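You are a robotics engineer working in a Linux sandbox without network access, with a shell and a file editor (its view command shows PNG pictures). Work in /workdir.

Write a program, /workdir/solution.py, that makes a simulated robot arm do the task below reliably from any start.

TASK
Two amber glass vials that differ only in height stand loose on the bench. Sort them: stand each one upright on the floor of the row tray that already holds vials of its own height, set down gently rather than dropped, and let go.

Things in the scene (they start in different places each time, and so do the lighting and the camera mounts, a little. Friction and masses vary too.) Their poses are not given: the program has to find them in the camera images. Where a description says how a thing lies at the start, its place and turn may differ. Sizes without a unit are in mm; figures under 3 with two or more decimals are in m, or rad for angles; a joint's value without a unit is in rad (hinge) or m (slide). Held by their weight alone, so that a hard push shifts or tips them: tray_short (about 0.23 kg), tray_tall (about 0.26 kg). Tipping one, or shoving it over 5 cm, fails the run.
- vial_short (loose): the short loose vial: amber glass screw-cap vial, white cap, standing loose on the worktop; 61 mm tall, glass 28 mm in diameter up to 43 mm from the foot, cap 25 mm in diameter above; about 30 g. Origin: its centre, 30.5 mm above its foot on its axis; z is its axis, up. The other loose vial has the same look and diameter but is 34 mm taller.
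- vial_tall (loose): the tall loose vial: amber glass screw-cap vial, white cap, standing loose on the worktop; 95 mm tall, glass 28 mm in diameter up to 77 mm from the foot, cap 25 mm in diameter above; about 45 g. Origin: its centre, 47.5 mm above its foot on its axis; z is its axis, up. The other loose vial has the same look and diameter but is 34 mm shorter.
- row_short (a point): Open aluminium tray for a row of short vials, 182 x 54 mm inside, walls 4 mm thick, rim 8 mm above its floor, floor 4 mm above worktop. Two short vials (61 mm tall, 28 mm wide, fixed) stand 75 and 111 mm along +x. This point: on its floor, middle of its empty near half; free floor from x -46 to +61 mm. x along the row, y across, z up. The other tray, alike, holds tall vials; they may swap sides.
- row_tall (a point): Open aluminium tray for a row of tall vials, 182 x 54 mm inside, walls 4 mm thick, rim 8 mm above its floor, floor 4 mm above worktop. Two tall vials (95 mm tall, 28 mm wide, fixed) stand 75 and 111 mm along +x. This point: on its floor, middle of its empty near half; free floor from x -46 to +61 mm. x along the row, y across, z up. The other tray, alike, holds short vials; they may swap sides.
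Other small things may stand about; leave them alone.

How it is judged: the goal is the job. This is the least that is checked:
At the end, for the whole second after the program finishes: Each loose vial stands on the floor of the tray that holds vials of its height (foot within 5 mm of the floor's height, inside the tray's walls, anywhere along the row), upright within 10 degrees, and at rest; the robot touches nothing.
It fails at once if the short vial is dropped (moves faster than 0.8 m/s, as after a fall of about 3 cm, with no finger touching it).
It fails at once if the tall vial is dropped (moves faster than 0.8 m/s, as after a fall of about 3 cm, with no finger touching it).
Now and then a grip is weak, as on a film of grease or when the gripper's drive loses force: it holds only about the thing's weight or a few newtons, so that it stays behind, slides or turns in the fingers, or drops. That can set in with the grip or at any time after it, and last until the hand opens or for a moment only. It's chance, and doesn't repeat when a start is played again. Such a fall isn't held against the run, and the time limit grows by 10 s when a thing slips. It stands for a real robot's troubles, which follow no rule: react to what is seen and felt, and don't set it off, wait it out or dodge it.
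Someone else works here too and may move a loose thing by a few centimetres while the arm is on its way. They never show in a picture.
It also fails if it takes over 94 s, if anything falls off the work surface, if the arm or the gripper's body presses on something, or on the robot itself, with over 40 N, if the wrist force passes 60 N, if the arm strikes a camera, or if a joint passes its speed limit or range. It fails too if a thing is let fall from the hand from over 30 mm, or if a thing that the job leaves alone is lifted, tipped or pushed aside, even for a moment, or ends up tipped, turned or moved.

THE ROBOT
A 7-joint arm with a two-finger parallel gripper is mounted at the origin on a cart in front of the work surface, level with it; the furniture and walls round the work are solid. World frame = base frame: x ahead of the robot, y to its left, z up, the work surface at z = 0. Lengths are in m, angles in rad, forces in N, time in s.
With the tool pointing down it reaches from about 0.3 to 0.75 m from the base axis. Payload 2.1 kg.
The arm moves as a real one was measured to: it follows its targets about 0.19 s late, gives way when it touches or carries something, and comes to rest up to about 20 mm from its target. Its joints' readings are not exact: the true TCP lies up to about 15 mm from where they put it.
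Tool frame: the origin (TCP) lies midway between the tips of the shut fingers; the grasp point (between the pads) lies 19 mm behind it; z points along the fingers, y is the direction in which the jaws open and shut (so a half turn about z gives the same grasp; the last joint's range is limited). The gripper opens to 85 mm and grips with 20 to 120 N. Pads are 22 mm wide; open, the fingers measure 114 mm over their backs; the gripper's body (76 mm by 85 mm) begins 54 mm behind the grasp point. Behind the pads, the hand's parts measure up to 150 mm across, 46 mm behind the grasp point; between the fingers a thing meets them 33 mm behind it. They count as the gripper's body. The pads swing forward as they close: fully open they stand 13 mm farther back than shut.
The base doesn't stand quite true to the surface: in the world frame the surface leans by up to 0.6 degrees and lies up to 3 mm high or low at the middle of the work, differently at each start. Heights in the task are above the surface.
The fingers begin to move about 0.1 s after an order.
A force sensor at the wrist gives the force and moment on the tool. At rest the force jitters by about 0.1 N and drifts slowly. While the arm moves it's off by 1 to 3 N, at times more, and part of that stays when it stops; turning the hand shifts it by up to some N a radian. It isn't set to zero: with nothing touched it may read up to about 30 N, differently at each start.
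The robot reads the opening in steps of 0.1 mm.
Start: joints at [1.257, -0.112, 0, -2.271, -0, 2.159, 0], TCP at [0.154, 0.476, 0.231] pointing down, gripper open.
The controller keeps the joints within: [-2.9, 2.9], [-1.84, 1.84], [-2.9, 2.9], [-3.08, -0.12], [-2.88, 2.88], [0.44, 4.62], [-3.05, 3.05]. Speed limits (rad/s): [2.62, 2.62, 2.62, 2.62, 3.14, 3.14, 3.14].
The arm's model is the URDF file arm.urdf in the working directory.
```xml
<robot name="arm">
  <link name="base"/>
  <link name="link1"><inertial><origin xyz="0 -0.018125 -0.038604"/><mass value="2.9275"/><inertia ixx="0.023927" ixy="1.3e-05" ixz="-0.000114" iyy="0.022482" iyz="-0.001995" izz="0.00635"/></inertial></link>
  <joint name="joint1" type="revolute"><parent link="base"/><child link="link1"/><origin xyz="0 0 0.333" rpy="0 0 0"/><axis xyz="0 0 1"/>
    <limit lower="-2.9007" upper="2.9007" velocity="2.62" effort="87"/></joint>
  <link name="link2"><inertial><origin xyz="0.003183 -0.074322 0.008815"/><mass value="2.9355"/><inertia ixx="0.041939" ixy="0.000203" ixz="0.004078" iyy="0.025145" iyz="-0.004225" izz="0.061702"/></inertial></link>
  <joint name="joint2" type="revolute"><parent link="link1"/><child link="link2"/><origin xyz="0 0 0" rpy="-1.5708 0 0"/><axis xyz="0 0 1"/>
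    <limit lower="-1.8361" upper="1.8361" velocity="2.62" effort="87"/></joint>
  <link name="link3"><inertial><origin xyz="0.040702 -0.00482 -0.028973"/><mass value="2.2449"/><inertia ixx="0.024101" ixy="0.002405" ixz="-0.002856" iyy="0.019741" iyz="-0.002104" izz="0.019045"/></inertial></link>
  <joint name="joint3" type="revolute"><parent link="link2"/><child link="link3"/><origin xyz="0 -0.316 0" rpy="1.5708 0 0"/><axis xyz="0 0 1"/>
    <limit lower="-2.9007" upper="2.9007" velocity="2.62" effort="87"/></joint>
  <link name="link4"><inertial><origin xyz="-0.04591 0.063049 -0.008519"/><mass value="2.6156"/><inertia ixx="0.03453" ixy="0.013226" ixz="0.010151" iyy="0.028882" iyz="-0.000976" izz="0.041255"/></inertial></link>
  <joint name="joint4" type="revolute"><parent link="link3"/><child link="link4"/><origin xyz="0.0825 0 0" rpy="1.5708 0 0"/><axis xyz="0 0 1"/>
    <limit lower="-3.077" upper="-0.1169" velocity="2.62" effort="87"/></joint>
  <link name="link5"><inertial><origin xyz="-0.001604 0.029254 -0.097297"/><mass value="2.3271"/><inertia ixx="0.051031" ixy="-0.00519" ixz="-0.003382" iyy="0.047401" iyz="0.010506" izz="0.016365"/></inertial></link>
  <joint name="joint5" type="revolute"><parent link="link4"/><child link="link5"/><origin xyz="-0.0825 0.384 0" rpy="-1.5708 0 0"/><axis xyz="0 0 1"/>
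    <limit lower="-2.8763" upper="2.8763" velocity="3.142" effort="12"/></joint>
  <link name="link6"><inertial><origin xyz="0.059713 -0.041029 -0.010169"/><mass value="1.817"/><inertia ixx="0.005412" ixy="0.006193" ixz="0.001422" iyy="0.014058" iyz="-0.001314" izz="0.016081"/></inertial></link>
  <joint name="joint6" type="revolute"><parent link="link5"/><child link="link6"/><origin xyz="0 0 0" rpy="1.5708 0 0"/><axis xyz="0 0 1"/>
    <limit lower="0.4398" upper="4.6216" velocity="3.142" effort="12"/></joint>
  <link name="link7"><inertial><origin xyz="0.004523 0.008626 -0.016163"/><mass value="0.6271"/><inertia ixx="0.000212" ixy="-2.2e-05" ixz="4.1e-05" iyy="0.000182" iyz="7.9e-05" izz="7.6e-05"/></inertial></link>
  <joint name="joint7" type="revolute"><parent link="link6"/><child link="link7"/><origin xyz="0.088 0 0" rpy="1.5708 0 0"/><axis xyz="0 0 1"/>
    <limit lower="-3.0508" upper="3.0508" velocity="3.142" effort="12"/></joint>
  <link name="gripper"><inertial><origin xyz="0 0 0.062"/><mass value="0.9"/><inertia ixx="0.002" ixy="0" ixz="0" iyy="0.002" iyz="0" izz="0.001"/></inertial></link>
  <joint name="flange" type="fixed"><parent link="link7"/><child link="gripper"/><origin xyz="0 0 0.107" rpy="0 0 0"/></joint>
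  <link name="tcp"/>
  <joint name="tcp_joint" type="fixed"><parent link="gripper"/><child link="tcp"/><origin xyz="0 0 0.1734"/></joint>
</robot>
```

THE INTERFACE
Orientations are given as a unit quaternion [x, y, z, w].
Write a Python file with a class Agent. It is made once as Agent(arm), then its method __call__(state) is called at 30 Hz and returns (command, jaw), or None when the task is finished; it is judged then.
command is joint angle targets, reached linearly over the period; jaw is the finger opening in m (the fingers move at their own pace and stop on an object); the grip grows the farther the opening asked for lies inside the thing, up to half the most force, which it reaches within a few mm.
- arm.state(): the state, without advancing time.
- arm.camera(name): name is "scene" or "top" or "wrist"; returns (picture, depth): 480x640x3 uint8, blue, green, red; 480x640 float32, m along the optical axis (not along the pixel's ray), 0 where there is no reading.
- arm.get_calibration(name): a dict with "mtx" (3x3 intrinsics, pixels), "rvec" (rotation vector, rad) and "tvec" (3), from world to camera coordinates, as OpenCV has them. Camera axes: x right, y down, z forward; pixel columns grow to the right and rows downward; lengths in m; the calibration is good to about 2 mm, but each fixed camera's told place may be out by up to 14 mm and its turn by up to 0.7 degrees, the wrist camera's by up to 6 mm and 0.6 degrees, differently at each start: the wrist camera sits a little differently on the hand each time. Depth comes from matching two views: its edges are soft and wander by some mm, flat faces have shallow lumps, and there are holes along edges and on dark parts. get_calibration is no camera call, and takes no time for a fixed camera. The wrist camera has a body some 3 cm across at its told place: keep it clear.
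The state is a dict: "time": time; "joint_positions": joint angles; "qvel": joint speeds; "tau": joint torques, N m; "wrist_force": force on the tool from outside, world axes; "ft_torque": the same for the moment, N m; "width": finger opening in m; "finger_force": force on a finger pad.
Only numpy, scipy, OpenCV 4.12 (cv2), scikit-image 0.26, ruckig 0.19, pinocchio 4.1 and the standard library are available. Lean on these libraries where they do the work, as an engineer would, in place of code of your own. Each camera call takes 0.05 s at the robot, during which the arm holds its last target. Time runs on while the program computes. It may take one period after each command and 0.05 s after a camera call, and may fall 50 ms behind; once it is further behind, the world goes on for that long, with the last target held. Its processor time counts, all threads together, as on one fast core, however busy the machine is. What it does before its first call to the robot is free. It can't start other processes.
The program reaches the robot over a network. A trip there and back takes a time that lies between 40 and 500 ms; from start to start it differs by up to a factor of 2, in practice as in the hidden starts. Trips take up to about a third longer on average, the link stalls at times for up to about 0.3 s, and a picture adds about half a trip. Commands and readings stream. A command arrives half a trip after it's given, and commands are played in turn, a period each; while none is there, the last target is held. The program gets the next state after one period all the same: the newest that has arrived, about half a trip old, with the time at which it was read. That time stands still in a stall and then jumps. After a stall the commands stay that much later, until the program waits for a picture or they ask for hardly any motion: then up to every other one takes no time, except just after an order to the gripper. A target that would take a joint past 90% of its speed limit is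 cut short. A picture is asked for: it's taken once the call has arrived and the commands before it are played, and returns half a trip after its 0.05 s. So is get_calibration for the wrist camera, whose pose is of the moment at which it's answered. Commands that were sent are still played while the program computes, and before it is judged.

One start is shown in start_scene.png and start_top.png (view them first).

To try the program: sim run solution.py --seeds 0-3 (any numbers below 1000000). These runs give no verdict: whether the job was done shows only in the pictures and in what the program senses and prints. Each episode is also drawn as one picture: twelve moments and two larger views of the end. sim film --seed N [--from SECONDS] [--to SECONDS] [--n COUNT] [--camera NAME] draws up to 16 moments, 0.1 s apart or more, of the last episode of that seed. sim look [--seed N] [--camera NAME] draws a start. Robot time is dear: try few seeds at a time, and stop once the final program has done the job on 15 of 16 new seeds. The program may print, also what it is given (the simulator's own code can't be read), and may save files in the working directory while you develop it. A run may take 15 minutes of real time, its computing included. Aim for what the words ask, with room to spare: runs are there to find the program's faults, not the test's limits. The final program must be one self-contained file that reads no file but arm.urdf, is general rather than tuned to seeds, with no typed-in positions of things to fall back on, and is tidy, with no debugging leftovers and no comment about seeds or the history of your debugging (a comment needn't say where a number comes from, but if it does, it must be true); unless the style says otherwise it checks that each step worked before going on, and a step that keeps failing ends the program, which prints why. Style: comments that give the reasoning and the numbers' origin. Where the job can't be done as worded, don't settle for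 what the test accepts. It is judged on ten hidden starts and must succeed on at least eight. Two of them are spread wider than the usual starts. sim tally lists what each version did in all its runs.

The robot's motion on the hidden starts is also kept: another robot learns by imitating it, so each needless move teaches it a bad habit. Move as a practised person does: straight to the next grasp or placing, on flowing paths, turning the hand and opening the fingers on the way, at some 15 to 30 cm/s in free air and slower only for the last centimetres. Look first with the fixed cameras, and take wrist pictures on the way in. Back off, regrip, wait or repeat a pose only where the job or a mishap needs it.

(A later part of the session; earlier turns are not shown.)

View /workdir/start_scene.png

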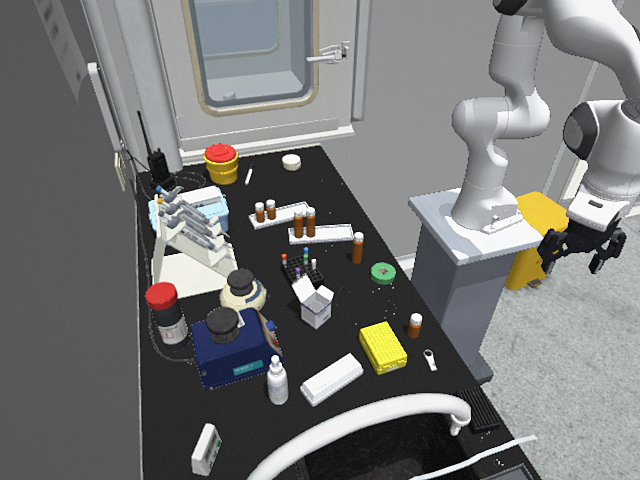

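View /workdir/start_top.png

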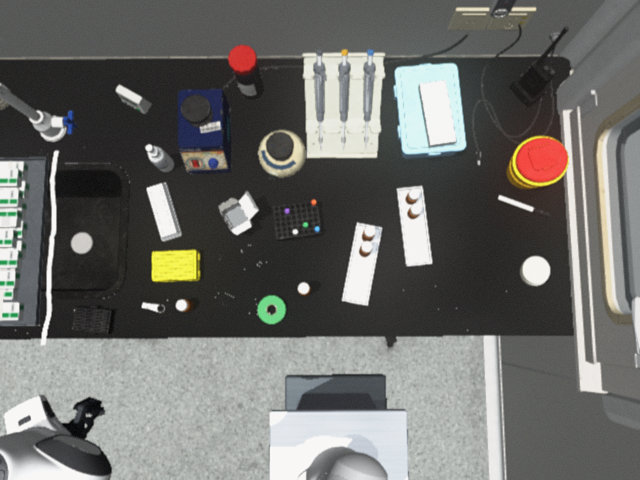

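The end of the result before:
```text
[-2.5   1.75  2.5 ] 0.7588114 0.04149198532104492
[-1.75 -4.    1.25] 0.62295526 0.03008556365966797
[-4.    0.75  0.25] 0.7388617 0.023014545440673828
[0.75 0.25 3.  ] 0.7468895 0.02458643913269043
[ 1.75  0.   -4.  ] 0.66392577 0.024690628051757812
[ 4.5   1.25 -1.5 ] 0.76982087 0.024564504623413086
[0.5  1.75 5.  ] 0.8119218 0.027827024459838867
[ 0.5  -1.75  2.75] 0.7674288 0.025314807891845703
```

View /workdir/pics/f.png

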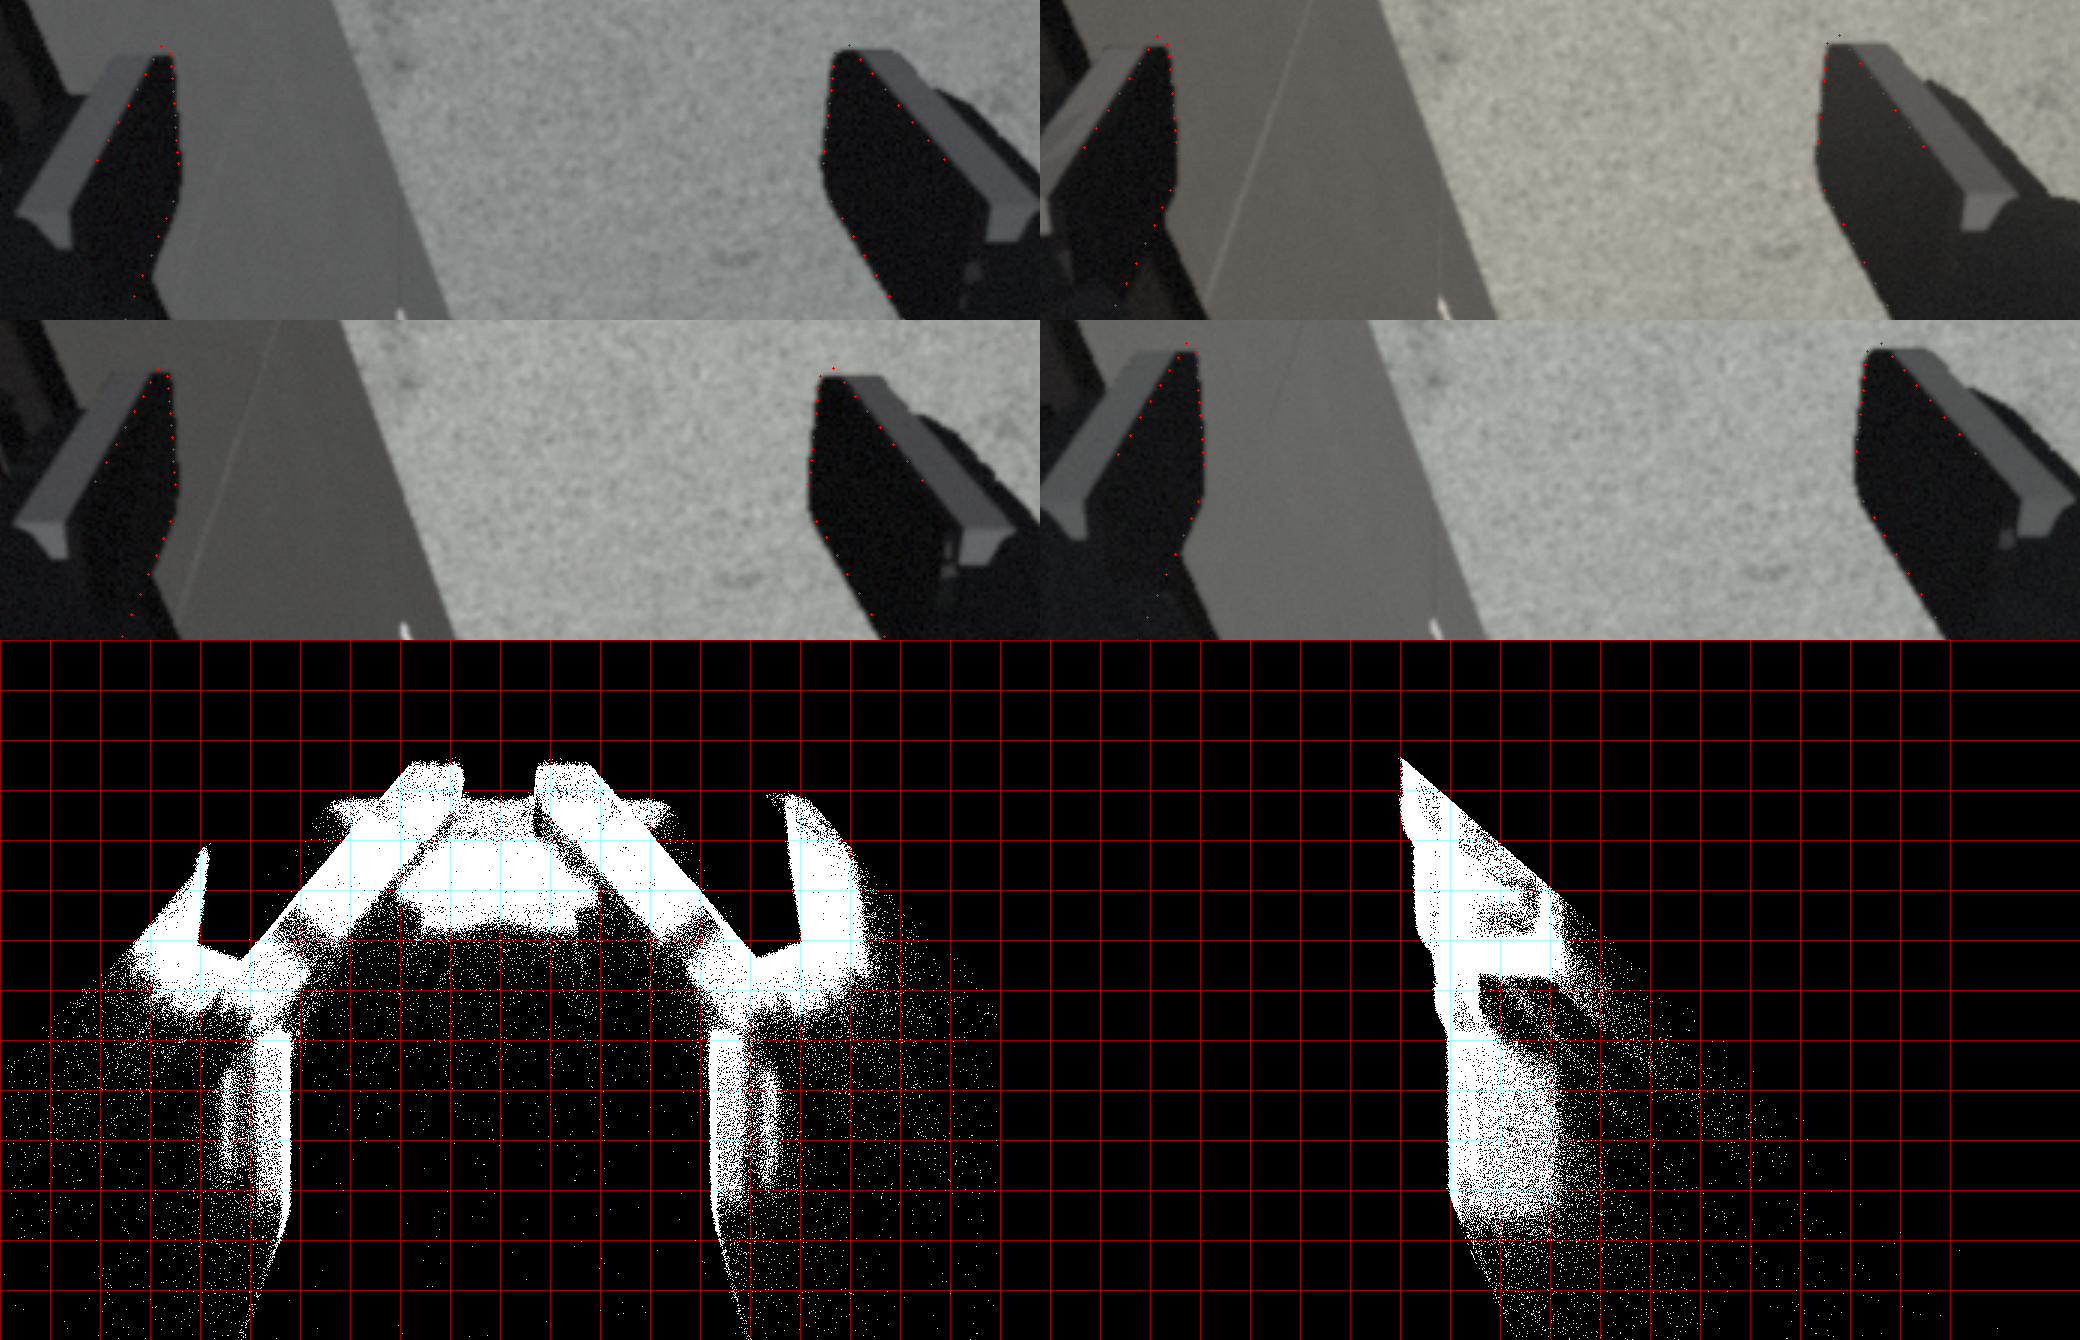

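```bash
cd /workdir; cat > dyn.py <<'E'
import numpy as np, pickle, pinocchio as pin
from scipy.spatial.transform import Rotation as Ro
m=pin.buildModelFromUrdf('arm.urdf');dd=m.createData();F=m.getFrameId('tcp')
def fk(q): pin.framesForwardKinematics(m,dd,q);return dd.oMf[F].homogeneous.copy()
def ik(p,yaw,q):
    R=Ro.from_euler('xz',[np.pi,yaw]).as_matrix();q=q.copy()
    for i in range(5):
        T=fk(q);e=np.r_[p-T[:3,3],pin.log3(R@T[:3,:3].T)]
        J=pin.computeFrameJacobian(m,dd,q,F,pin.LOCAL_WORLD_ALIGNED);J[:,2]=0;q+=np.linalg.pinv(J)@e
    return q
class Agent:
    def __init__(s,arm): s.arm=arm;s.g=s.run();s.log=[];s.pics=[];s.jaw=.06
    def __call__(s,st):
        s.st=st;r=next(s.g,None)
        if r is None: pickle.dump((s.log,s.pics),open('data/dyn.pkl','wb'));return
        s.log.append((st,s.q.copy()));return s.q,s.jaw
    def mv(s,x,T,hold=0):
        x=np.array(x);a=s.x;n=int(T*30)
        for i in range(1,n+1):
            u=i/n;u=u**3*(10-15*u+6*u*u);s.x=a+(x-a)*u;s.q=ik(s.x[:3],s.x[3],s.q);yield 1
        for i in range(int(hold*30)): yield 1
    def pic(s): s.pics.append((s.arm.camera('wrist'),s.arm.state(),s.arm.get_calibration('wrist')))
    def run(s):
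        s.q=s.st['joint_positions'].copy();s.x=np.r_[fk(s.q)[:3,3],1.257];s.pic()
        yield from s.mv([.44,.09,.14,0],2.4,1.2);s.pic()
        yield from s.mv([.445,.09,.14,0],.4,.8)
        yield from s.mv([.445,.095,.14,0],.4,.8)
        yield from s.mv([.445,.095,.145,0],.4,.8)
        yield from s.mv([.43,.17,.14,.6],1,1);s.pic()
        yield from s.mv([.41,-.2,.15,0],2,1);s.pic()
        s.jaw=.028
        yield from s.mv([.41,-.2,.07,0],1,1);s.pic()
        yield from s.mv([.41,-.07,.07,0],1,1)
        yield from s.mv([.41,-.07,.03,0],.8,1)
        f0=s.st['wrist_force'].copy()
        while s.st['wrist_force'][2]-f0[2]<5 and s.x[2]>-.04:
            s.x[2]-=.015/30;s.q=ik(s.x[:3],s.x[3],s.q);yield 1
        yield from s.mv(s.x,.7)
        yield from s.mv([.41,-.07,.1,0],1,1)
E
sim run dyn.py --seeds 4; cat > pd.py <<'E'
import pickle,numpy as np,cv2
from dyn import fk
np.set_printoptions(precision=1,suppress=True,linewidth=220)
log,pics=pickle.load(open('data/dyn.pkl','rb'))
for st,q in log[::5]:
    a=fk(q)[:3,3];b=fk(st['joint_positions'])[:3,3]
    print('%.2f'%st['time'],a*1e3,(b-a)*1e3,(st['joint_positions']-q)*1e3,st['wrist_force']-log[0][0]['wrist_force'],round(st['width'],4))
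o=[]
for (im,z),st,c in pics[1:]:
    R=cv2.Rodrigues(np.array(c['rvec']))[0];p=-R.T@np.ravel(c['tvec']);K=np.array(c['mtx'])
    v,u=np.mgrid[:480,:640];P=np.dstack([(u-K[0,2])/K[0,0]*z,(v-K[1,2])/K[1,1]*z,z])@R+p
    h=cv2.applyColorMap(np.clip((P[...,2]+.02)/.15*255,0,255).astype('u1'),cv2.COLORMAP_TURBO);h[z==0]=0
    o.append(np.vstack([im,h]))
cv2.imwrite('pics/h.png',np.hstack(o))
E
python3 pd.py; python3 -c "import matplotlib"; ls pics
```

View /workdir/pics/h.png

```text
seed 4: ran (27.24 s)
  peaks (forces smoothed over 0.04 s; joint_speed as a share of its limit): {'wrist_N': 9.24, 'joint_speed': 0.35}
seed 4 drawn, picture: /workdir/pics/film_9_4.png
1 run
0.00 [154.3 475.6 230.4] [-0.  0.  0.] [ 0.   1.2 -0.   1.7  0.  -2.1 -0. ] [0. 0. 0.] 0.0854
0.72 [155.8 473.7 230. ] [-1.5  2.   0.5] [ 4.   4.8 -0.   7.   0.  -3.9 -2.4] [-0.1  0.3 -0.2] 0.0854
0.84 [162.3 464.9 227.9] [-8.  10.8  2.5] [ 22.2  20.6   0.   30.5   0.  -11.4 -13. ] [0.2 0.1 0.1] 0.0854
1.05 [176.2 446.2 223.5] [-21.9  29.4   6.8] [ 62.3  52.7  -0.   77.5   0.  -26.7 -33.8] [0.1 0.4 0.2] 0.0603
1.21 [197.8 416.9 216.7] [-41.8  56.   11.5] [124.4  98.   -0.  140.1   0.  -48.7 -61.9] [-0.4  0.4  0.3] 0.06
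1.39 [226.5 378.2 207.6] [-59.4  82.9  14. ] [192.  144.3  -0.  197.9   0.  -75.1 -81.9] [ 0.   1.4 -1.2] 0.06
1.49 [260.5 332.4 196.8] [-84.3 119.   21.2] [ 293.1  176.3   -0.5  250.2    0.  -101.1  -99.1] [ 0.4  0.8 -1.7] 0.06
1.71 [297.2 282.8 185.2] [-94.  136.5  24.9] [ 359.7  153.2   -0.8  234.3    0.  -112.2  -82.2] [-1.1  1.1 -0.1] 0.06
1.88 [333.9 233.2 173.6] [-99.  146.1  27.9] [ 409.3   94.8   -2.9  183.8    0.  -121.   -69.1] [ 0.7  1.7 -0.7] 0.06
2.05 [367.8 187.4 162.9] [-94.9 140.4  28.2] [ 411.2   12.1   -6.6  103.     0.  -121.1  -62.2] [-0.3  2.2  1. ] 0.06
2.20 [396.5 148.7 153.8] [-90.8 131.9  27.6] [ 391.1  -60.9   -8.4   28.6    0.  -115.9  -65.7] [-0.1  1.7  0.6] 0.06
2.37 [418.2 119.5 146.9] [-78.3 109.4  24.7] [ 321.9 -111.3   -8.9  -34.2    0.   -97.3  -71.6] [ 0.7  1.1 -0.7] 0.06
2.50 [432.  100.8 142.5] [-68.   89.5  23.8] [ 260.3 -137.6   -9.1  -68.1    0.   -82.   -75.3] [ 0.5  0.5 -0.4] 0.06
2.71 [438.5  92.  140.5] [-45.3  48.2  14.9] [ 143.6 -116.7   -9.1  -78.5    0.   -43.4  -64.1] [ 0.4  1.6 -0.7] 0.06
2.88 [440.  90. 140.] [-29.5  22.3   7.3] [ 73.5 -78.6  -9.1 -62.2   0.  -22.8 -49.4] [-0.1  2.1 -0.7] 0.06
3.03 [440.  90. 140.] [-17.1   6.6   2.5] [ 31.1 -42.9  -9.1 -37.9   0.  -14.2 -36.4] [-0.1  2.4 -0.5] 0.06
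3.16 [440.  90. 140.] [-11.2   0.4   0.1] [ 14.5 -23.8  -9.1 -23.6   0.  -11.8 -29.2] [0.6 2.1 0.3] 0.06
3.38 [440.  90. 140.] [-8.  -1.6 -1.4] [  8.7 -11.4  -9.1 -13.8   0.  -11.3 -21.8] [0.8 3.1 0.3] 0.06
3.52 [440.  90. 140.] [-7.7 -1.5 -1.3] [  8.7 -11.2  -9.1 -13.2   0.  -11.3 -20.2] [0.7 2.6 0.3] 0.06
3.68 [440.  90. 140.] [-7.7 -1.5 -1.3] [  8.7 -11.2  -9.1 -13.1   0.  -11.3 -19.9] [0.8 2.9 0.1] 0.06
3.88 [440.  90. 140.] [-7.7 -1.5 -1.3] [  8.7 -11.2  -9.1 -13.1   0.  -11.3 -19.8] [0.4 3.1 0.2] 0.06
3.97 [440.  90. 140.] [-7.7 -1.5 -1.3] [  8.7 -11.2  -9.1 -13.1   0.  -11.3 -19.8] [0.6 2.9 0.2] 0.06
4.83 [440.5  90.  140. ] [-8.2 -1.5 -1.3] [  8.9 -12.6  -9.1 -14.8   0.  -11.1 -19.5] [0.7 2.8 0.1] 0.06
4.96 [444.  90. 140.] [-11.6  -1.5  -1.3] [ 10.5 -22.   -9.1 -25.6   0.   -9.7 -18. ] [0.6 3.1 0.4] 0.06
5.18 [445.  90. 140.] [-12.6  -1.5  -1.2] [ 10.9 -24.8  -9.1 -28.8   0.   -9.2 -17.5] [0.5 2.8 0.1] 0.06
5.35 [445.  90. 140.] [-11.2  -1.2  -0.5] [ 10.9 -23.6  -9.1 -25.6   0.   -9.2 -17.5] [0.1 2.5 0. ] 0.06
5.48 [445.  90. 140.] [-9.2 -0.8 -0. ] [ 10.9 -19.7  -9.1 -20.2   0.   -9.2 -17.5] [0.5 2.9 0.1] 0.06
5.65 [445.  90. 140.] [-8.1 -0.6 -0.4] [ 10.9 -15.4  -9.1 -16.4   0.   -9.2 -17.5] [ 0.5  2.9 -0.3] 0.06
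5.85 [445.  90. 140.] [-8.  -0.6 -0.8] [ 10.9 -13.7  -9.1 -15.5   0.   -9.2 -17.5] [0.1 3.  0.1] 0.06
6.02 [445.   90.2 140. ] [-7.9 -0.7 -0.8] [ 10.5 -13.8  -9.1 -15.5   0.   -9.2 -17.9] [0.4 3.  0.1] 0.06
6.17 [445.   93.3 140. ] [-7.9 -3.8 -0.8] [  3.9 -15.6  -9.1 -17.5   0.   -8.9 -24.6] [ 0.2  3.  -0.1] 0.06
6.34 [445.  95. 140.] [-7.9 -5.6 -0.8] [  0.1 -16.5  -9.1 -18.7   0.   -8.7 -28.3] [ 0.3  2.8 -0.1] 0.06
6.52 [445.  95. 140.] [-7.7 -5.5 -0.7] [  0.2 -16.4  -9.1 -18.3   0.   -8.7 -27.5] [ 0.2  3.  -0. ] 0.06
6.67 [445.  95. 140.] [-7.4 -4.9 -0.5] [  0.2 -15.6  -7.8 -17.    0.   -8.7 -24.9] [0.3 2.5 0.1] 0.06
6.85 [445.  95. 140.] [-7.2 -4.2 -0.6] [  0.1 -14.6  -6.4 -16.1   0.   -8.8 -23.3] [0.3 2.8 0. ] 0.06
7.01 [445.  95. 140.] [-7.2 -4.2 -0.7] [  0.2 -14.2  -6.4 -15.9   0.   -8.7 -23.3] [ 0.6  2.7 -0. ] 0.06
7.18 [445.  95. 140.] [-7.2 -4.2 -0.7] [  0.1 -14.2  -6.4 -15.9   0.   -8.7 -23.3] [0.7 2.6 0.1] 0.06
7.33 [445.   95.  142.5] [-7.2 -4.2 -3.2] [  0.2  -9.1  -6.4 -17.8   0.   -1.7 -23.3] [0.6 2.5 0.2] 0.06
7.47 [445.  95. 145.] [-7.2 -4.2 -5.7] [  0.2  -4.   -6.4 -19.8   0.    5.3 -23.3] [0.5 2.7 0.1] 0.06
7.67 [445.  95. 145.] [-6.8 -4.2 -5.4] [  0.1  -4.   -6.4 -19.1   0.    5.4 -23.3] [ 0.4  2.7 -0.3] 0.06
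7.83 [445.  95. 145.] [-5.2 -3.8 -4.2] [  0.1  -4.   -6.4 -16.    0.    5.4 -23.3] [ 0.7  2.7 -0.2] 0.06
8.00 [445.  95. 145.] [-4.2 -3.6 -3.3] [  0.1  -4.   -6.4 -13.8   0.    5.4 -23.3] [ 0.3  3.1 -0.1] 0.06
8.18 [445.  95. 145.] [-4.1 -3.6 -3.2] [  0.2  -4.   -6.4 -13.7   0.    5.4 -23.3] [ 0.5  3.1 -0.3] 0.06
8.33 [445.  95. 145.] [-4.1 -3.6 -3.2] [  0.2  -4.   -6.4 -13.7   0.    5.4 -23.3] [ 0.5  3.4 -0. ] 0.06
8.49 [444.5  97.7 144.8] [-3.6 -6.2 -3.1] [ -5.8  -4.5  -6.4 -13.7   0.    4.9  -7.9] [0.5 3.2 0.1] 0.06
8.62 [441.9 110.7 144. ] [ -0.9 -19.3  -2.2] [-35.1  -7.5  -6.4 -14.4   0.    2.7  67.4] [ 0.6  3.2 -0.2] 0.06
8.85 [437.5 132.5 142.5] [  3.3 -40.6  -0.7] [-83.4 -14.9  -5.4 -18.4   0.   -0.7 193. ] [ 0.3  2.8 -0.2] 0.06
9.02 [433.1 154.3 141. ] [  6.1 -55.3   0.7] [-117.8  -25.2   -2.9  -26.     0.    -3.5  297. ] [ 0.8  1.8 -0.2] 0.06
9.18 [430.5 167.3 140.2] [  4.7 -51.9   1.6] [-110.4  -32.8   -1.1  -32.1    0.    -4.9  288.9] [-0.4  2.2  0.8] 0.06
9.35 [430. 170. 140.] [ -1.  -30.4   1.4] [-63.1 -31.1   1.2 -30.7   0.   -5.2 181.3] [-0.2  2.3  1.1] 0.06
9.50 [430. 170. 140.] [ -5.5 -12.6   0.5] [-24.  -24.    2.7 -24.9   0.   -5.2  92. ] [-0.3  1.9 -0.2] 0.06
9.66 [430. 170. 140.] [-7.5 -3.2 -0.5] [ -3.2 -16.8   2.8 -19.4   0.   -5.2  41.6] [0.2 1.9 0.5] 0.06
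9.80 [430. 170. 140.] [-7.4 -2.  -1.1] [ -0.9 -13.5   2.8 -17.1   0.   -5.2  24.8] [0.  1.1 0. ] 0.06
10.02 [430. 170. 140.] [-7.2 -1.9 -1.1] [ -0.9 -12.8   2.8 -16.3   0.   -5.2  18.9] [-0.   1.2 -0.2] 0.06
10.18 [430. 170. 140.] [-7.1 -1.9 -1.1] [ -0.9 -12.8   2.8 -16.2   0.   -5.2  18.2] [-0.1  1.5 -0. ] 0.06
10.32 [430. 170. 140.] [-7.1 -1.9 -1.1] [ -0.9 -12.8   2.8 -16.2   0.   -5.2  18.1] [-0.1  1.6 -0.1] 0.06
11.11 [429.9 168.1 140.1] [-7.  -0.1 -1.2] [  2.8 -10.5   2.8 -13.7   0.   -5.4  18.7] [-0.2  1.3 -0.2] 0.06
11.29 [429.3 156.9 140.4] [-6.4 11.2 -1.5] [25.3  2.6  2.8  0.8  0.  -6.8 22.9] [-0.2  1.7  0.1] 0.06
11.47 [427.9 131.7 141. ] [-5.1 36.4 -2.1] [77.  29.9  2.8 30.2  0.  -8.9 33.9] [-0.4  1.3  0.4] 0.06
11.61 [425.8  92.3 142.1] [-2.8 75.4 -3.2] [161.2  66.2   2.8  67.7   0.  -10.1  55. ] [-0.5  1.9  0. ] 0.06
11.78 [423.1  41.8 143.5] [  3.  117.7  -4.7] [257.1  99.7   2.8  99.6   0.   -8.7  87.9] [-0.1  2.7 -0.3] 0.06
11.96 [420. -15. 145.] [ 10.4 146.2  -8.9] [329.1 113.7   2.5 102.5   0.   -4.9 116.4] [0.1 2.5 1.2] 0.06
12.11 [416.9 -71.8 146.5] [ 14.5 164.5 -11.7] [381.8  90.7   0.4  68.9   0.    0.2 134.5] [ 0.2  2.4 -0.4] 0.06
12.29 [ 414.2 -122.3  147.9] [ 15.8 155.5 -10.9] [367.3  33.6  -3.4   7.8   0.    6.1 125.6] [-0.8  3.1 -1.2] 0.06
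12.43 [ 412.1 -161.7  149. ] [ 15.1 147.5  -9.3] [345.9 -15.2  -5.6 -42.    0.   12.2 111.6] [-0.6  1.7 -0.2] 0.06
12.62 [ 410.7 -186.9  149.6] [  8.9 105.2  -7.5] [241.7 -46.6  -7.6 -72.7   0.   17.1  70.8] [0.3 2.1 0.7] 0.06
12.78 [ 410.1 -198.1  149.9] [ 1.4 76.4 -6.5] [169.5 -57.9  -7.7 -83.3   0.   19.6  48.7] [ 0.   2.2 -0.3] 0.06
12.94 [ 410. -200.  150.] [-3.1 41.3 -2.1] [ 89.2 -54.2  -7.7 -68.8   0.   20.   28.3] [-0.6  1.4 -0.4] 0.06
13.12 [ 410. -200.  150.] [-4.3 15.4 -0.4] [ 33.9 -35.7  -7.7 -44.6   0.   20.   16.6] [ 0.1  2.2 -0.5] 0.06
13.29 [ 410. -200.  150.] [-3.7  4.4 -1.7] [ 12.4 -17.5  -7.7 -27.9   0.   20.   14.5] [ 0.4  3.1 -0.3] 0.06
13.45 [ 410. -200.  150.] [-2.8  3.  -2.8] [ 10.6  -9.9  -7.7 -22.3   0.   20.   14.4] [0.5 2.8 0.2] 0.06
13.62 [ 410. -200.  150.] [-2.6  2.9 -3. ] [ 10.6  -8.9  -7.7 -21.5   0.   20.   14.4] [ 0.3  3.3 -0. ] 0.06
13.77 [ 410. -200.  150.] [-2.6  2.9 -2.9] [ 10.6  -8.9  -7.7 -21.4   0.   20.   14.4] [ 0.   3.1 -0.1] 0.06
13.93 [ 410. -200.  150.] [-2.6  2.9 -2.9] [ 10.6  -8.9  -7.7 -21.3   0.   20.   14.5] [0.3 3.1 0.1] 0.06
14.70 [ 410.  -200.   147.2] [-2.6  2.9 -0.1] [ 10.6 -14.6  -7.7 -19.    0.   12.   14.5] [ 0.3  3.  -0.1] 0.06
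14.87 [ 410.  -200.   133.2] [-2.6  2.9 13.9] [ 10.6 -43.3  -7.7  -8.2   0.  -27.4  14.5] [0.3 3.  0.3] 0.06
15.04 [ 410. -200.  110.] [-2.6  2.9 37. ] [ 10.6 -94.3  -7.7   5.9   0.  -93.   14.4] [0.4 2.8 0.3] 0.0356
15.19 [ 410.  -200.    86.8] [-3.8  3.5 56.9] [  10.6 -142.8   -7.7   15.4    0.  -158.1   14.4] [0.5 2.8 0.1] 0.028
15.37 [ 410.  -200.    72.8] [-3.   3.  57.7] [  10.6 -144.8   -7.7   17.2    0.  -167.2   14.4] [1.1 2.  1.2] 0.028
15.54 [ 410. -200.   70.] [-2.   2.4 35.4] [  10.6  -91.6   -7.7    8.     0.  -106.1   14.4] [0.2 1.9 0. ] 0.028
15.71 [ 410. -200.   70.] [-2.5  2.6 11.6] [ 10.6 -31.8  -7.7   3.7   0.  -48.6  14.4] [ 0.2  1.9 -0.4] 0.028
15.88 [ 410. -200.   70.] [-3.3  2.9 -1.4] [ 10.6   2.1  -7.7   3.7   0.  -20.7  14.4] [ 0.6  2.4 -0.2] 0.028
15.98 [ 410. -200.   70.] [-3.6  3.  -3.3] [ 10.6   6.7  -7.7   3.7   0.  -17.5  14.4] [ 0.3  2.9 -0.3] 0.028
16.21 [ 410. -200.   70.] [-3.4  2.9 -3.2] [ 10.6   6.7  -7.7   3.7   0.  -16.7  14.4] [-0.1  2.7  0.1] 0.028
16.36 [ 410. -200.   70.] [-3.4  2.9 -3.2] [ 10.6   6.7  -7.7   3.7   0.  -16.6  14.4] [-0.1  2.9  0. ] 0.028
16.54 [ 410. -200.   70.] [-3.4  2.9 -3.2] [ 10.6   6.7  -7.7   3.7   0.  -16.6  14.4] [0.2 2.7 0. ] 0.028
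17.27 [ 410.  -195.4   70. ] [-3.4 -1.7 -3.2] [  1.4  11.4  -7.7  10.3   0.  -18.5   5.3] [ 0.   2.6 -0.2] 0.028
17.43 [ 410.  -172.7   70. ] [ -3.4 -24.4  -3.2] [-44.6  33.4  -7.7  40.6   0.  -26.9 -40.7] [-0.   2.8 -0. ] 0.028
17.60 [ 410. -135.   70.] [ -3.3 -61.9  -3.2] [-125.2   65.    -7.3   83.5    0.   -38.2 -121.3] [0.3 2.2 0.1] 0.028
17.76 [410.  -97.3  70. ] [ -1.6 -94.7  -3.5] [-201.7   89.8   -4.5  115.4    0.   -46.3 -206.4] [1.1 1.9 0.5] 0.028
17.93 [410.  -74.6  70. ] [  1.2 -96.2  -6.4] [-209.5   96.8   -4.   114.6    0.   -43.3 -222.9] [0.2 2.2 0.3] 0.028
18.10 [410. -70.  70.] [  4.1 -60.7  -8.4] [-136.6   79.8    0.    83.7    0.   -32.3 -149.7] [0.7 1.9 0.3] 0.028
18.27 [410. -70.  70.] [  4.6 -20.8  -7.6] [-51.6  54.5   4.9  51.7   0.  -25.2 -64.7] [ 0.2  3.2 -1. ] 0.028
18.39 [410. -70.  70.] [ 3.3 -3.7 -6.3] [-12.9  39.1   5.5  35.7   0.  -23.  -27.7] [-0.   3.1 -0. ] 0.028
18.54 [410. -70.  70.] [ 1.7  1.  -5. ] [ -2.4  29.2   5.5  26.7   0.  -22.3 -17.3] [0.  2.8 0.2] 0.028
18.76 [410. -70.  70.] [ 1.4  0.9 -4.7] [ -2.4  27.1   5.1  25.    0.  -21.9 -17.3] [0.2 2.7 0.1] 0.028
18.92 [410. -70.  70.] [ 1.4  0.9 -4.7] [ -2.4  27.1   5.1  25.    0.  -21.9 -17.3] [ 0.1  2.4 -0.3] 0.028
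19.08 [410. -70.  70.] [ 1.4  0.9 -4.7] [ -2.4  27.1   5.1  25.    0.  -21.9 -17.3] [0.3 2.3 0.1] 0.028
19.24 [410.  -70.   67.4] [ 1.4  0.9 -2.1] [ -2.4  19.5   5.1  25.4   0.  -29.8 -17.3] [ 0.3  2.6 -0.2] 0.028
19.40 [410.  -70.   56.1] [1.4 0.9 9.2] [ -2.4 -14.1   5.1  26.4   0.  -64.5 -17.3] [0.1 2.5 0.1] 0.028
19.60 [410. -70.  41.] [ 1.4  0.9 24.1] [  -2.4  -60.7    5.1   24.8    0.  -108.2  -17.3] [0.1 2.5 0.2] 0.028
19.73 [410.  -70.   31.4] [ 1.   1.  32.5] [  -2.4  -90.7    5.1   17.3    0.  -126.1  -17.3] [-0.   2.3  0.3] 0.028
19.93 [410. -70.  30.] [-0.8  1.3 24.6] [ -2.4 -75.4   5.1   2.8   0.  -87.5 -17.3] [0.4 3.1 0.5] 0.028
20.10 [410. -70.  30.] [-2.3  1.6 10.1] [ -2.4 -33.8   5.1  -0.3   0.  -44.1 -17.3] [ 0.5  2.8 -0.3] 0.028
20.26 [410. -70.  30.] [-4.2  2.   0.7] [ -2.4  -6.4   5.1  -0.3   0.  -22.  -17.3] [ 0.4  2.9 -0.2] 0.028
20.39 [410. -70.  30.] [-4.8  2.1 -1.4] [ -2.4  -0.5   5.1  -0.3   0.  -18.1 -17.3] [0.2 2.8 0.1] 0.028
20.60 [410. -70.  30.] [-4.7  2.1 -1.4] [ -2.4  -0.5   5.1  -0.3   0.  -17.6 -17.4] [0.4 2.9 0.2] 0.028
20.75 [410. -70.  30.] [-4.7  2.1 -1.4] [ -2.4  -0.5   5.1  -0.3   0.  -17.6 -17.3] [0.5 2.9 0.2] 0.028
20.92 [410.  -70.   29.5] [-4.7  2.1 -0.9] [ -2.4  -2.1   5.1  -0.4   0.  -19.1 -17.3] [0.4 2.7 0.1] 0.028
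21.10 [410. -70.  27.] [-4.7  2.1  1.6] [ -2.4 -10.1   5.1  -1.    0.  -26.5 -17.3] [0.6 2.9 0.4] 0.028
21.27 [410.  -70.   24.5] [-4.7  2.1  4.1] [ -2.4 -18.2   5.1  -1.7   0.  -33.9 -17.3] [0.3 3.1 0.3] 0.028
21.40 [410. -70.  22.] [-4.5  2.   6.7] [ -2.4 -26.3   5.1  -2.4   0.  -40.5 -17.3] [0.3 2.7 0. ] 0.028
21.59 [410.  -70.   19.5] [-3.9  1.9  8.9] [ -2.4 -32.8   5.1  -3.2   0.  -44.2 -17.3] [0.2 2.9 0.7] 0.028
21.72 [410. -70.  17.] [-3.9  1.9 10. ] [ -2.4 -36.7   5.1  -4.    0.  -46.7 -17.4] [0.1 3.  0.2] 0.028
21.93 [410.  -70.   14.5] [-4.2  2.   8.9] [ -2.4 -34.1   5.1  -4.9   0.  -43.3 -17.4] [0.1 2.6 0.7] 0.028
22.07 [410. -70.  12.] [-4.5  2.1  9.2] [ -2.4 -35.5   5.1  -5.8   0.  -44.  -17.3] [0.6 2.9 0.4] 0.028
22.27 [410.  -70.    9.5] [-4.7  2.1  8.7] [ -2.4 -34.4   5.1  -6.8   0.  -41.9 -17.3] [ 0.7  2.9 -0.1] 0.028
22.43 [410. -70.   7.] [-5.   2.2  8.7] [ -2.4 -35.2   5.1  -7.9   0.  -41.5 -17.4] [0.6 3.4 0.2] 0.028
22.54 [410.  -70.    4.5] [-5.1  2.2  9.6] [ -2.4 -38.6   5.1  -9.    0.  -43.7 -17.4] [0.4 3.1 0. ] 0.028
22.77 [410. -70.   2.] [-5.5  2.3  8.8] [ -2.4 -36.6   5.1 -10.2   0.  -40.5 -17.4] [0.  3.  0.5] 0.028
22.92 [410.  -70.   -0.5] [-5.8  2.3  9.1] [ -2.4 -38.1   5.1 -11.5   0.  -40.7 -17.4] [0.5 2.6 0. ] 0.028
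23.09 [410.  -70.   -1.5] [-5.7  2.3  9.2] [ -2.4 -38.5   5.  -12.    0.  -40.  -16.1] [-3.8  4.   8.8] 0.028
23.27 [410.  -70.   -1.5] [-5.7  2.3  9.2] [ -2.4 -38.5   5.  -12.    0.  -40.  -15.6] [-3.4  4.1  8.3] 0.028
23.43 [410.  -70.   -1.5] [-5.7  2.3  9.2] [ -2.4 -38.5   5.  -12.    0.  -40.  -15.5] [-3.5  4.2  8.4] 0.028
23.59 [410.  -70.   -1.5] [-5.7  2.3  9.2] [ -2.4 -38.5   5.  -12.    0.  -40.  -15.5] [-3.4  4.2  8.6] 0.028
23.77 [410.  -70.   -1.2] [-5.7  2.3  8.9] [ -2.4 -37.6   5.  -11.8   0.  -39.2 -15.5] [-3.3  4.2  8.5] 0.028
23.90 [410.  -70.    7.3] [-5.7  2.3  0.4] [ -2.4  -9.2   5.   -7.8   0.  -14.9 -15.5] [-3.2  4.2  8.1] 0.028
24.11 [410.  -70.   30.7] [ -5.7   2.3 -23.1] [ -2.4  66.9   5.   -0.1   0.   53.6 -15.5] [-3.2  4.3  8.4] 0.028
24.23 [410.  -70.   61.8] [ -5.7   2.3 -54.1] [ -2.4 162.9   5.    1.8   0.  147.7 -15.5] [-3.3  3.8  8.5] 0.028
24.43 [410.  -70.   87.6] [ -3.7   1.9 -78.3] [ -2.4 234.4   5.   -2.1   0.  227.6 -15.5] [ 0.5  2.5 -1.2] 0.028
24.59 [410.  -70.   99.1] [  0.9   1.1 -76.8] [ -2.4 231.2   5.   -0.    0.  227.1 -15.5] [-0.2  3.3 -1.7] 0.028
24.74 [410. -70. 100.] [  4.4   0.4 -51.5] [ -2.4 159.8   5.    7.5   0.  147.2 -15.5] [ 1.1  2.9 -0.9] 0.028
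24.88 [410. -70. 100.] [  6.1   0.  -24.6] [ -2.4  82.6   5.    9.5   0.   74.5 -15.5] [0.2 1.9 0.3] 0.028
25.09 [410. -70. 100.] [ 7.2 -0.3 -2.9] [ -2.4  20.3   5.    9.5   0.   23.7 -15.5] [0.4 2.4 0.6] 0.028
25.27 [410. -70. 100.] [ 6.7 -0.2 -1.9] [ -2.4  16.1   5.    8.2   0.   20.9 -15.5] [ 0.5  3.  -0.2] 0.028
25.43 [410. -70. 100.] [ 5.4  0.  -2.7] [ -2.4  16.1   5.    5.9   0.   20.9 -15.5] [-0.1  2.8 -0.4] 0.028
25.60 [410. -70. 100.] [ 5.2  0.1 -2.8] [ -2.4  16.1   5.    5.5   0.   20.9 -15.5] [0.1 2.6 0.1] 0.028
f.png
film_9_4.png
h.png
scenes.png
tops.png
z.png
Traceback (most recent call last):
  File "<string>", line 1, in <module>
    import matplotlib
ModuleNotFoundError: No module named 'matplotlib'
```

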